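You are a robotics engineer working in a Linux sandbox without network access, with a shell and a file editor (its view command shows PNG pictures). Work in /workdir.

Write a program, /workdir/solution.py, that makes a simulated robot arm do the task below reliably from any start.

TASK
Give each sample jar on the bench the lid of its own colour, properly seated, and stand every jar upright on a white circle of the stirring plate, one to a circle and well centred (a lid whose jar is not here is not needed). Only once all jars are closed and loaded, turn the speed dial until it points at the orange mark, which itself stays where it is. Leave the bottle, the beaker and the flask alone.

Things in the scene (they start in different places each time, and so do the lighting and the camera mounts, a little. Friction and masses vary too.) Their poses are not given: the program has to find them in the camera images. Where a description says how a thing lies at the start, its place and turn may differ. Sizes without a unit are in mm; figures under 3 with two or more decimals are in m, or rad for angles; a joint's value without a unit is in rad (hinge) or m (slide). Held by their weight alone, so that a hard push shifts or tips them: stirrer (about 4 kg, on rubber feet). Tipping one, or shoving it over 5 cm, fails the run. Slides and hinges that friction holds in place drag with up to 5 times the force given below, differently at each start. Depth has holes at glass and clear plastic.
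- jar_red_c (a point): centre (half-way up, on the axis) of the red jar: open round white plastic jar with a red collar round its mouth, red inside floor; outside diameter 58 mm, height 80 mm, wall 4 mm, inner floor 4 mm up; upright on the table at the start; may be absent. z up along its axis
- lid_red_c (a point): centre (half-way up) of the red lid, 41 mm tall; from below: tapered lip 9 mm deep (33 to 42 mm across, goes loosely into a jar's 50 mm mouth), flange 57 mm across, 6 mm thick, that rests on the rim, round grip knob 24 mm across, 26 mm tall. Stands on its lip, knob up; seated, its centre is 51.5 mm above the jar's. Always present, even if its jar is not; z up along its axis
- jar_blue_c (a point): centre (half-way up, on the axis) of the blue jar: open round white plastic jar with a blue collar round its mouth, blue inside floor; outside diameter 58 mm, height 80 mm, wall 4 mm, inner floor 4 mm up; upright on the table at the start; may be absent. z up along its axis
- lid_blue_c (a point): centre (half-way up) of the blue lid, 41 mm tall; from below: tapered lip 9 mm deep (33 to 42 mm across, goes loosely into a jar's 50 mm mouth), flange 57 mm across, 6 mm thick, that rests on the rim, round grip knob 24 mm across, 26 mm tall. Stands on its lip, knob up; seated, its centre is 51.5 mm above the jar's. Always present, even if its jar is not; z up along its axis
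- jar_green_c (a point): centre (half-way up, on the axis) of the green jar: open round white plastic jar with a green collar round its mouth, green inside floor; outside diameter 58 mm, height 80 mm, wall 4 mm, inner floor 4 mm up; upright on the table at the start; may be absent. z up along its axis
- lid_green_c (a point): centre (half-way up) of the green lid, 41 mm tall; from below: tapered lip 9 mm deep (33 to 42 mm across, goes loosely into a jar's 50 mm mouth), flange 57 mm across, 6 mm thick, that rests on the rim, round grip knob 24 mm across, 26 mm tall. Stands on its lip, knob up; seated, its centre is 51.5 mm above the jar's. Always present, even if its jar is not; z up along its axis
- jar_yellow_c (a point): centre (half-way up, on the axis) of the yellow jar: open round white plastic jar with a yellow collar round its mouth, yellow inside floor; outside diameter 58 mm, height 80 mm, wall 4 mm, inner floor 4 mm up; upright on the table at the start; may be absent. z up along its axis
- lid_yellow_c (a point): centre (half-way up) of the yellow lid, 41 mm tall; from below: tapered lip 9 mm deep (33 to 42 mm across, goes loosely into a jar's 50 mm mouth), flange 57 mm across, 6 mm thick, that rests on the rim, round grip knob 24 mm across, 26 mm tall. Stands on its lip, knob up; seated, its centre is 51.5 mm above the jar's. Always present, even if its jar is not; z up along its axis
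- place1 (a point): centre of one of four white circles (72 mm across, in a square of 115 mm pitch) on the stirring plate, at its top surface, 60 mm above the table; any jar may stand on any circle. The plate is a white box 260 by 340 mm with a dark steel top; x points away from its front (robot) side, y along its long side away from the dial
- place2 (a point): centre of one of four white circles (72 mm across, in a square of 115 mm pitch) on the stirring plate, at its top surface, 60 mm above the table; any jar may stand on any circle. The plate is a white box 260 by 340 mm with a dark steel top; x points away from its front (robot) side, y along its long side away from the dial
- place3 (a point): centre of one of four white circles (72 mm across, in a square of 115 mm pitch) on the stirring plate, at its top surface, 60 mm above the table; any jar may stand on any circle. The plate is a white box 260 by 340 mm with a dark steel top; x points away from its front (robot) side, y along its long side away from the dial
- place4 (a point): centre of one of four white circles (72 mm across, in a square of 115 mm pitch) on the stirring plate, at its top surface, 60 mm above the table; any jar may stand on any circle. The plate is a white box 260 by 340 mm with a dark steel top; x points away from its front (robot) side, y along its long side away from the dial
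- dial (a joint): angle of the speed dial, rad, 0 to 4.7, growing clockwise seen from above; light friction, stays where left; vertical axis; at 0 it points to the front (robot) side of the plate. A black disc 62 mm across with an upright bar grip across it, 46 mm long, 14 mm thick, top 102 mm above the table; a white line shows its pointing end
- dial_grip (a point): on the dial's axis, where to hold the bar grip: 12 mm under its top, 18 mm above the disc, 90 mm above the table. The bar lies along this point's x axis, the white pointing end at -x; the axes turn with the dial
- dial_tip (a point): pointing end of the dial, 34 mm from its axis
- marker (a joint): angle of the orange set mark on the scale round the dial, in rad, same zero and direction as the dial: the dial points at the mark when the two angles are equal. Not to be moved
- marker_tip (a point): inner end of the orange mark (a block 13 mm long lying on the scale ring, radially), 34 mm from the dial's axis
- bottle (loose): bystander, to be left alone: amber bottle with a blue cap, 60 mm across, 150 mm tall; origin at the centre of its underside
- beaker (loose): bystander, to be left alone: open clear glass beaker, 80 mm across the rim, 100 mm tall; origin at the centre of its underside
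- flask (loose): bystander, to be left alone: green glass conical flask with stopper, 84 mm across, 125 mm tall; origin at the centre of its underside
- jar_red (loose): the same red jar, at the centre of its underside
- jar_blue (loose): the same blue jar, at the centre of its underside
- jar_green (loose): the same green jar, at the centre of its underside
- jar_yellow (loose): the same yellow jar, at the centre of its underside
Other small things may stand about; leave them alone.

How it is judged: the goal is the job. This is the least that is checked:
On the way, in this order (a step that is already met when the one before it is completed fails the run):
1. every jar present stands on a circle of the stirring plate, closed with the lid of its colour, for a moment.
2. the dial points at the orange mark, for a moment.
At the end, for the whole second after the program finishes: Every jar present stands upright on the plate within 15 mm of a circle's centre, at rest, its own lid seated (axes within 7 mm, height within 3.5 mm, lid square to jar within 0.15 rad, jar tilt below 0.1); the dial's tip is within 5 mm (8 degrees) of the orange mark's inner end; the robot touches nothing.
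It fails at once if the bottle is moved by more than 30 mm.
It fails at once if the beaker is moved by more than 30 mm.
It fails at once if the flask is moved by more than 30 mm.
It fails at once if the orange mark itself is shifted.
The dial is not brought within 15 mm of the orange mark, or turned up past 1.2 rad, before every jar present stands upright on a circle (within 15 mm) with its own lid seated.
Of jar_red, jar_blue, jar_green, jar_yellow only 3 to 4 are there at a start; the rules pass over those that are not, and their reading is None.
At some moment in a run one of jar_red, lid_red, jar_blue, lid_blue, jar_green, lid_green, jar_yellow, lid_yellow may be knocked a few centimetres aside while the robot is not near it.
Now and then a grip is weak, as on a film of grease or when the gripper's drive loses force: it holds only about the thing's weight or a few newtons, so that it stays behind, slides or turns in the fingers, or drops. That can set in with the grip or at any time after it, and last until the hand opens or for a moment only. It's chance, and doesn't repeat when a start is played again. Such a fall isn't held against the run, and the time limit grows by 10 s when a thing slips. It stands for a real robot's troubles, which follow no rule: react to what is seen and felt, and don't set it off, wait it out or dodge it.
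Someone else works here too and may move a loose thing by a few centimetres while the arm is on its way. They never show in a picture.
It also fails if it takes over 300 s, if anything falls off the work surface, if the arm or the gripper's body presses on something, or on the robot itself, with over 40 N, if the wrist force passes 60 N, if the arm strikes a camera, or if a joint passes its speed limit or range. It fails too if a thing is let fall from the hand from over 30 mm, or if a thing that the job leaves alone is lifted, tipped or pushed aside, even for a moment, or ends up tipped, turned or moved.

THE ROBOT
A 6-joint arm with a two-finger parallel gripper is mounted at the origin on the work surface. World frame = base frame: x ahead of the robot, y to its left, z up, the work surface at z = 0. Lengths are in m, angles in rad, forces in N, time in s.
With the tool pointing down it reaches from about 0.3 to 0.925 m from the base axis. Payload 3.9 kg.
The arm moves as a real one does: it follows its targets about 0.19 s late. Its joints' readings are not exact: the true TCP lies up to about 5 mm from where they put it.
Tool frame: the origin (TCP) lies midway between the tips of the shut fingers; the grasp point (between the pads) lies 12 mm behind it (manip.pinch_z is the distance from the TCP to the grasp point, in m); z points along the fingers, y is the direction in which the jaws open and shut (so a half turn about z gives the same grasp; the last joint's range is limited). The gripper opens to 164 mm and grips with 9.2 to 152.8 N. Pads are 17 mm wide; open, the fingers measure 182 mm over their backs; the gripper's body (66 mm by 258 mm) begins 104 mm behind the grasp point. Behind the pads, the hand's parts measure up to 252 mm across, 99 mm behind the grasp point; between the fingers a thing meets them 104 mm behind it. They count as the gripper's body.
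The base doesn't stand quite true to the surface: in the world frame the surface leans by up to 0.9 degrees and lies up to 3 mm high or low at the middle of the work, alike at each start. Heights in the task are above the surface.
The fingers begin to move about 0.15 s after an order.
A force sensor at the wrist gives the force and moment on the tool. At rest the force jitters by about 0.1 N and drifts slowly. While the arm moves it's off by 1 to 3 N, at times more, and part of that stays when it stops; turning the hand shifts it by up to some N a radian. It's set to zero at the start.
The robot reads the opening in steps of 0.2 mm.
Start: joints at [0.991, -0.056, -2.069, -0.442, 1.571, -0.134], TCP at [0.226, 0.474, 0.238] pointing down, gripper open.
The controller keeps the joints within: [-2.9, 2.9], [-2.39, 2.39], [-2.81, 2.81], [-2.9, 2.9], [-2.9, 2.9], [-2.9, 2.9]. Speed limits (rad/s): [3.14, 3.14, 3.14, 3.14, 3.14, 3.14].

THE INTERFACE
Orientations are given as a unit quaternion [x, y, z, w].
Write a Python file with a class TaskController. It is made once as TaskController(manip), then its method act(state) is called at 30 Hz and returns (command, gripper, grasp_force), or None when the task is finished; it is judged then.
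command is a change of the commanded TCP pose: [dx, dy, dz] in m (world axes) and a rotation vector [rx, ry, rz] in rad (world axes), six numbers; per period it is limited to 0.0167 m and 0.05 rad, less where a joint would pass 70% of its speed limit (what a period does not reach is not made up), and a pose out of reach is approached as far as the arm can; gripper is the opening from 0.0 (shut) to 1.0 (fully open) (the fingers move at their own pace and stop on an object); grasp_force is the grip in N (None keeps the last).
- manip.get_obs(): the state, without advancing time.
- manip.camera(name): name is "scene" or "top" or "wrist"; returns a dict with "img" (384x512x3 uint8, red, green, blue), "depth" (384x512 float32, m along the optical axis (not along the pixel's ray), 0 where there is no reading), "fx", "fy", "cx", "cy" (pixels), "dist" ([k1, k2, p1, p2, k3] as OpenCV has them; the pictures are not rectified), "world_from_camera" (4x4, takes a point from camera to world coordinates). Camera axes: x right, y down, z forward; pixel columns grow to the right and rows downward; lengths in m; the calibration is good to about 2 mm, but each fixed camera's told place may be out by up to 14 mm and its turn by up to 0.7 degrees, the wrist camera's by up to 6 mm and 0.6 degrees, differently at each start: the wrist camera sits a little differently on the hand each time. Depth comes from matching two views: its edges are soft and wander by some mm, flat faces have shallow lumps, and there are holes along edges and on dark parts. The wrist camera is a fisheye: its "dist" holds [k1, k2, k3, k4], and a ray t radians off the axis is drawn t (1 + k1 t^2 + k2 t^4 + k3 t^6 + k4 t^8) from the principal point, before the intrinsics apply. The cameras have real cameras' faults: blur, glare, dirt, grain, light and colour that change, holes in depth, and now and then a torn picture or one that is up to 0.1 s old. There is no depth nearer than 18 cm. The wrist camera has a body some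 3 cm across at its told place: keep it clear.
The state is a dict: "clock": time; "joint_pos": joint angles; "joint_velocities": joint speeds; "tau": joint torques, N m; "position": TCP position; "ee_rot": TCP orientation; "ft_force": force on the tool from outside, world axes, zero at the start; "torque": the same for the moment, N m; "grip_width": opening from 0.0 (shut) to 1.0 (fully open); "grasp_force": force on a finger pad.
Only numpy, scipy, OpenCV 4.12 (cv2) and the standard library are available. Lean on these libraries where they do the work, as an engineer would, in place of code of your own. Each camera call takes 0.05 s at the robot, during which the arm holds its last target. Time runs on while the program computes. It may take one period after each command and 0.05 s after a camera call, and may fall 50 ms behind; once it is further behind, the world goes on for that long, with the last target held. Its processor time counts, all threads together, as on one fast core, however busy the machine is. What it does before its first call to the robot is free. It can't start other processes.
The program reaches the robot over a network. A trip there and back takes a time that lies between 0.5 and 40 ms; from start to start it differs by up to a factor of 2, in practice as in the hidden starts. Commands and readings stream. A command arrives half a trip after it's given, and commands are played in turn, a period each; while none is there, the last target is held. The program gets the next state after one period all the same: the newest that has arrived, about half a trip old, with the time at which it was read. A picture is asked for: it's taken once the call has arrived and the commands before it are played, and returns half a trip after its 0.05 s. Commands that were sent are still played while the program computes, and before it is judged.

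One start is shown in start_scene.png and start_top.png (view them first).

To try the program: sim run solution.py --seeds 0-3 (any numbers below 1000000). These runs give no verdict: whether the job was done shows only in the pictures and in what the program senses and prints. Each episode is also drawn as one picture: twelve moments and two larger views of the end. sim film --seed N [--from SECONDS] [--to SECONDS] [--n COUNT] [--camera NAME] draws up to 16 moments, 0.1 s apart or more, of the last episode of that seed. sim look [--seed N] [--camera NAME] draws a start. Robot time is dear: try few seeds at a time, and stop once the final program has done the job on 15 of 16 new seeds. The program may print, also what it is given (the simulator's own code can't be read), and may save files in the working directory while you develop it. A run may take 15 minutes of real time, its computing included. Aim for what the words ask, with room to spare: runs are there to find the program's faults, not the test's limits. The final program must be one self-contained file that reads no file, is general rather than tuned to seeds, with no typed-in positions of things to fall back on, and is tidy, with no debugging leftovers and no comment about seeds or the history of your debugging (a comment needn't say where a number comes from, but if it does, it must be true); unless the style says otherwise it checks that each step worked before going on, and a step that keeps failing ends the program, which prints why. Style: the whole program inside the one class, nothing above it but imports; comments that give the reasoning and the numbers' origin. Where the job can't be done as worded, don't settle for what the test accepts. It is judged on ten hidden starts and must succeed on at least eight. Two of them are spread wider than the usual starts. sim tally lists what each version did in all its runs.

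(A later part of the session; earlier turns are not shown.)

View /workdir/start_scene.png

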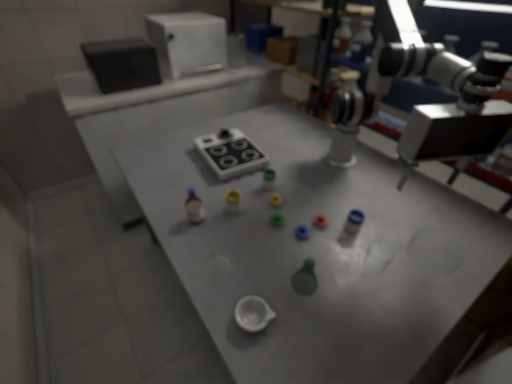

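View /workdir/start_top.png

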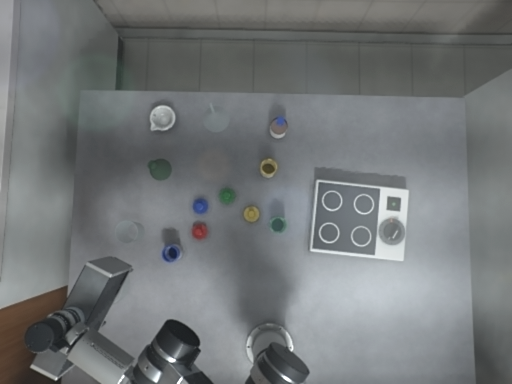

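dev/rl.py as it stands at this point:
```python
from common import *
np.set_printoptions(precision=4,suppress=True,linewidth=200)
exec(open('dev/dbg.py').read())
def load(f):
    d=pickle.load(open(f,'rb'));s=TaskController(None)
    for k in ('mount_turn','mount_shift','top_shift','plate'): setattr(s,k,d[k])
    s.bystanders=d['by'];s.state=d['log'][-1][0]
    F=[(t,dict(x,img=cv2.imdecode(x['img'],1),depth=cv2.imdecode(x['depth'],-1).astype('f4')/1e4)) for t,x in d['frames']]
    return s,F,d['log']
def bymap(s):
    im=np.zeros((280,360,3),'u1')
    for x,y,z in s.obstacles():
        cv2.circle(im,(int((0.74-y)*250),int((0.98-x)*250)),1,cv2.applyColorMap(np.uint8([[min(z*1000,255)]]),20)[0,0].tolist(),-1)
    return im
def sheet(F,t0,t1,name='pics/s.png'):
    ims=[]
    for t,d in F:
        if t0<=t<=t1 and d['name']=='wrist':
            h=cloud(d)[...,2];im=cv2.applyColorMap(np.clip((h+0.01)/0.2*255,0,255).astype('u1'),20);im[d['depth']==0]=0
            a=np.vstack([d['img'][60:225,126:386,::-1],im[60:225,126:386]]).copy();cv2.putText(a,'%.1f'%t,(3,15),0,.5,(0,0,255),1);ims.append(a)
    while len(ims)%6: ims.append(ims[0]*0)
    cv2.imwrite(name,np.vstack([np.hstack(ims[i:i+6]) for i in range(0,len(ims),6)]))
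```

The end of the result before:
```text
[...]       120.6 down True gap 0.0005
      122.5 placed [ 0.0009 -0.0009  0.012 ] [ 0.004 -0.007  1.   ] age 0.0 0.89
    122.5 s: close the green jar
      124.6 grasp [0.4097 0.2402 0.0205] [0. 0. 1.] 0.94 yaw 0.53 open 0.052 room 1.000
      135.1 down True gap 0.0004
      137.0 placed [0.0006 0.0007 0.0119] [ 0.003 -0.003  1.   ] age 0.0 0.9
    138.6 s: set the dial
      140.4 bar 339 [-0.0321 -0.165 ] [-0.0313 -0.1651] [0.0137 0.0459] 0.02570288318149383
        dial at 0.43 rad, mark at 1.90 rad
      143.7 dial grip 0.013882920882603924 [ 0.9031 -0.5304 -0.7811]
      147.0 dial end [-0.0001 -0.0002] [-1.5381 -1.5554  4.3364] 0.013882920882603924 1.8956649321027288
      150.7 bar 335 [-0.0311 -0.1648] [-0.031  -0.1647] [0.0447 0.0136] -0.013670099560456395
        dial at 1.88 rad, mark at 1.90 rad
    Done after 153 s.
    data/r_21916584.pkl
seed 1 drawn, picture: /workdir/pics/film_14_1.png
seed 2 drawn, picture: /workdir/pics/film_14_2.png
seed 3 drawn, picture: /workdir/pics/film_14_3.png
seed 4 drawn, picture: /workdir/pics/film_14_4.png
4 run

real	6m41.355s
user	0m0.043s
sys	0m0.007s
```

```bash
cd /workdir; grep -E "^seed| cand | cue " out1.txt | cut -c1-150; grep -E " held " out1.txt | awk '$5<0.66'; python3 - <<'E'
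import sys;sys.path.insert(0,'dev')
from rl import *
ims=[]
for f in sorted(glob.glob('data/r_*')):
    s,F,L=load(f);ims.append(cv2.resize(bymap(s),None,fx=2,fy=2))
    v=s.make_view(F[1][1]);P=v.points[(v.depth>0)&(abs(v.points[...,2])<0.005)];print(np.percentile(P[:,:2],[0.2,99.8],axis=0).ravel(),len(F))
cv2.imwrite('pics/s.png',np.vstack([np.hstack(ims[:2]),np.hstack(ims[2:])]))
E
```

View /workdir/pics/s.png

```text
seed 1: ran (181.23 s, 6.73 s of it while the program computed)
      11.6 cand lid [0.839  0.4154 0.0238] [-0.14 -0.09  0.99] 0.37 [0.91 0.02 0.52] [0. 0. 0. 0.]
      11.6 cand lid [0.4027 0.2784 0.0197] [-0.04 -0.02  1.  ] 0.61 [0.61 0.   0.  ] [-0.   -0.    0.    0.26]
      33.5 cand lid [0.4017 0.2779 0.0206] [0.01 0.   1.  ] 0.69 [0.7 0.  0. ] [0.   0.   0.   0.31]
      58.5 cand jar [ 0.4883 -0.2658  0.1   ] [0. 0. 1.] 0.74 [0.78 0.   0.03] [-0.    0.32  0.   -0.  ]
      67.3 cand jar [ 0.488 -0.265  0.1  ] [0. 0. 1.] 0.74 [0.77 0.   0.03] [-0.    0.27 -0.    0.  ]
      82.4 cand jar [ 0.5786 -0.1341  0.1   ] [0. 0. 1.] 0.63 [0.64 0.   0.01] [ 0.   -0.    0.23 -0.  ]
      84.8 cand jar [ 0.7792 -0.0535  0.04  ] [0. 0. 1.] 0.37 [0.37 0.   0.  ] [ 0.18  0.   -0.   -0.  ]
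      92.4 cand jar [ 0.7787 -0.0536  0.04  ] [0. 0. 1.] 0.38 [0.38 0.   0.  ] [ 0.18  0.   -0.   -0.  ]
      98.8 cand jar [ 0.466  -0.1545  0.1   ] [0. 0. 1.] 0.69 [0.69 0.   0.  ] [ 0.34  0.   -0.   -0.  ]
      105.3 cand jar [ 0.4661 -0.1547  0.1   ] [0. 0. 1.] 0.64 [0.65 0.   0.  ] [ 0.35  0.   -0.   -0.  ]
      108.0 cand lid [0.4074 0.1551 0.0205] [0.01 0.01 1.  ] 0.72 [0.72 0.   0.  ] [0.46 0.   0.   0.  ]
      155.7 cue 2.932 52.9
      155.7 cue 2.915 3.6
      155.7 cue 2.932 11.0
      168.1 cue 2.932 53.6
      168.1 cue 2.915 3.6
      168.1 cue 2.932 10.9
      177.4 cue 2.932 52.2
      177.4 cue 2.915 3.6
      177.4 cue 2.95 10.8
seed 2: ran (144.8 s, 4.81 s of it while the program computed)
      12.1 cand jar [0.8332 0.4105 0.0323] [-0.81 -0.53  0.25] 0.35 [0.75 0.16 0.24] [0. 0. 0. 0.]
      12.1 cand jar [0.5909 0.2434 0.04  ] [0. 0. 1.] 0.74 [0.8  0.   0.06] [-0.   -0.    0.08  0.  ]
      12.1 cand jar [0.4741 0.1145 0.04  ] [0. 0. 1.] 0.36 [0.39 0.   0.03] [ 0.08  0.   -0.   -0.  ]
      12.1 cand lid [0.3759 0.3271 0.0206] [-0.02  0.04  1.  ] 0.59 [0.59 0.   0.  ] [0.  0.2 0.  0. ]
      35.4 cand jar [0.4916 0.3043 0.04  ] [0. 0. 1.] 0.44 [0.47 0.02 0.01] [-0.   0.1 -0.   0. ]
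      49.7 cand lid [0.476  0.2202 0.0206] [-0.    0.01  1.  ] 0.74 [0.78 0.01 0.03] [0.   0.   0.   0.39]
      61.2 cand jar [ 0.4536 -0.3578  0.1   ] [0. 0. 1.] 0.5 [0.53 0.01 0.02] [ 0.   -0.    0.06 -0.  ]
      109.4 cand lid [ 0.4484 -0.3573  0.1514] [-0.02  0.01  1.  ] 0.49 [0.5 0.  0. ] [-0.   -0.    0.16  0.  ]
      116.0 cand lid [ 0.4487 -0.3573  0.1515] [-0.01 -0.    1.  ] 0.5 [0.51 0.01 0.  ] [ 0.   -0.    0.13 -0.  ]
      119.2 cue 3.159 71.7
      119.2 cue 3.107 3.9
      119.2 cue 3.142 12.4
      131.8 cue 3.159 70.9
      131.8 cue 3.107 3.9
      131.8 cue 3.159 12.2
      141.1 cue 3.159 71.7
      141.1 cue 3.107 3.9
      141.1 cue 3.159 13.2
seed 3: ran (148.76 s, 6.23 s of it while the program computed)
      11.6 cand jar [0.8373 0.4073 0.0326] [-0.03 -0.97  0.22] 0.35 [0.75 0.16 0.23] [ 0.  0. -0. -0.]
      21.7 cand jar [0.4265 0.3708 0.04  ] [0. 0. 1.] 0.56 [0.56 0.   0.  ] [ 0.16  0.   -0.   -0.  ]
      70.5 cand jar [ 0.7403 -0.054   0.04  ] [0. 0. 1.] 0.32 [0.34 0.   0.02] [ 0.06  0.   -0.   -0.  ]
      80.7 cand lid [0.4756 0.0959 0.0205] [0.   0.01 1.  ] 0.51 [0.54 0.02 0.  ] [-0.    0.    0.35 -0.  ]
      80.7 cand jar [ 0.4691 -0.1436  0.1   ] [0. 0. 1.] 0.7 [0.76 0.   0.06] [0.   0.52 0.   0.  ]
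      87.8 cand lid [0.4751 0.0941 0.0203] [-0.01  0.03  1.  ] 0.64 [0.65 0.01 0.  ] [-0.    0.    0.36 -0.  ]
      104.6 cand jar [ 0.5792 -0.0198  0.1   ] [0. 0. 1.] 0.33 [0.33 0.   0.01] [-0.    0.    0.21 -0.  ]
      104.6 cand lid [ 0.4697 -0.1146  0.079 ] [ 0.04  0.95 -0.3 ] 0.42 [0.62 0.1  0.1 ] [ 0.07  0.01 -0.01 -0.01]
      104.6 cand jar [ 0.4661 -0.0224  0.1   ] [0. 0. 1.] 0.52 [0.54 0.02 0.  ] [ 0.34  0.   -0.   -0.  ]
      119.2 cand jar [ 0.4632 -0.0222  0.1   ] [0. 0. 1.] 0.61 [0.63 0.   0.02] [ 0.19  0.   -0.   -0.  ]
      124.8 cand jar [ 0.7419 -0.056   0.04  ] [0. 0. 1.] 0.36 [0.37 0.   0.01] [ 0.06  0.   -0.   -0.  ]
      134.6 cand lid [ 0.5838 -0.1409  0.1514] [ 0. -0.  1.] 0.75 [0.75 0.   0.  ] [-0.    0.   -0.    0.28]
      134.6 cue 1.902 61.2
      134.6 cue 1.902 3.8
      134.6 cue 1.885 10.8
      144.8 cand lid [ 0.5836 -0.141   0.1515] [-0.   -0.01  1.  ] 0.74 [0.75 0.   0.  ] [-0.    0.   -0.    0.28]
      144.8 cue 1.902 59.6
      144.8 cue 1.902 3.8
      144.8 cue 1.885 11.1
seed 4: ran (154.52 s, 5.73 s of it while the program computed)
      11.7 cand jar [0.3371 0.3662 0.04  ] [0. 0. 1.] 0.75 [0.81 0.   0.06] [0.   0.   0.25 0.  ]
      11.7 cand jar [0.838  0.413  0.0326] [ 0.07 -1.   -0.  ] 0.36 [0.78 0.19 0.24] [0. 0. 0. 0.]
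      11.7 cand jar [ 0.7677 -0.0378  0.04  ] [0. 0. 1.] 0.38 [0.38 0.   0.01] [ 0.08  0.   -0.   -0.  ]
      86.5 cand jar [ 0.3998 -0.1875  0.1   ] [0. 0. 1.] 0.75 [0.79 0.   0.04] [0.5 0.  0.  0. ]
      110.1 cand jar [ 0.7678 -0.0354  0.04  ] [0. 0. 1.] 0.32 [0.34 0.01 0.01] [ 0.08  0.   -0.   -0.  ]
      116.1 cand jar [ 0.5318 -0.0928  0.1   ] [0. 0. 1.] 0.74 [0.81 0.   0.07] [0.   0.   0.   0.43]
      130.6 cand jar [ 0.4179 -0.0742  0.1   ] [0. 0. 1.] 0.72 [0.78 0.   0.06] [0.   0.   0.29 0.  ]
      137.0 cand jar [ 0.7686 -0.0399  0.04  ] [0. 0. 1.] 0.39 [0.39 0.   0.  ] [ 0.14  0.   -0.   -0.  ]
      140.4 cue 1.902 76.5
      140.4 cue 1.868 4.7
      140.4 cue 1.902 12.5
      150.7 cue 1.885 76.4
      150.7 cue 1.85 4.6
      150.7 cue 1.885 10.9
seed 1 drawn, picture: /workdir/pics/film_14_1.png
seed 2 drawn, picture: /workdir/pics/film_14_2.png
seed 3 drawn, picture: /workdir/pics/film_14_3.png
seed 4 drawn, picture: /workdir/pics/film_14_4.png
      96.0 held 289 unmoved 0.63 best 0.63 [0. 0. 0.] 0.0 16.0
      111.7 held 299 unmoved 0.62 best 0.62 [0.002 0.    0.002] 0.1 16.0
      116.2 held 294 unmoved 0.63 best 0.63 [0. 0. 0.] 0.0 16.0
      144.0 held 289 unmoved 0.64 best 0.64 [0. 0. 0.] 0.0 16.0
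      147.3 held 290 unmoved 0.64 best 0.64 [0. 0. 0.] 0.0 16.0
      68.9 held 288 unmoved 0.65 best 0.65 [0. 0. 0.] 0.0 16.0
      89.5 held 283 unmoved 0.63 best 0.65 [-0.002  0.     0.   ] 0.0 16.0
      93.5 held 278 unmoved 0.64 best 0.64 [0. 0. 0.] 0.0 16.0
      77.0 held 251 unmoved 0.63 best 0.67 [-0.002  0.     0.   ] 0.0 16.0
      82.0 held 251 unmoved 0.64 best 0.71 [-0.002  0.     0.   ] 0.0 16.0
      112.0 held 264 unmoved 0.35 best 0.67 [-0.002  0.     0.004] 0.0 16.0
[-0.1391 -0.7417  0.9682  0.9089] 49
[-0.1757 -0.9026  1.0205  0.901 ] 57
[-0.1418 -0.9057  1.0338  0.9059] 61
[-0.1249 -0.9045  1.0098  0.9034] 67
```

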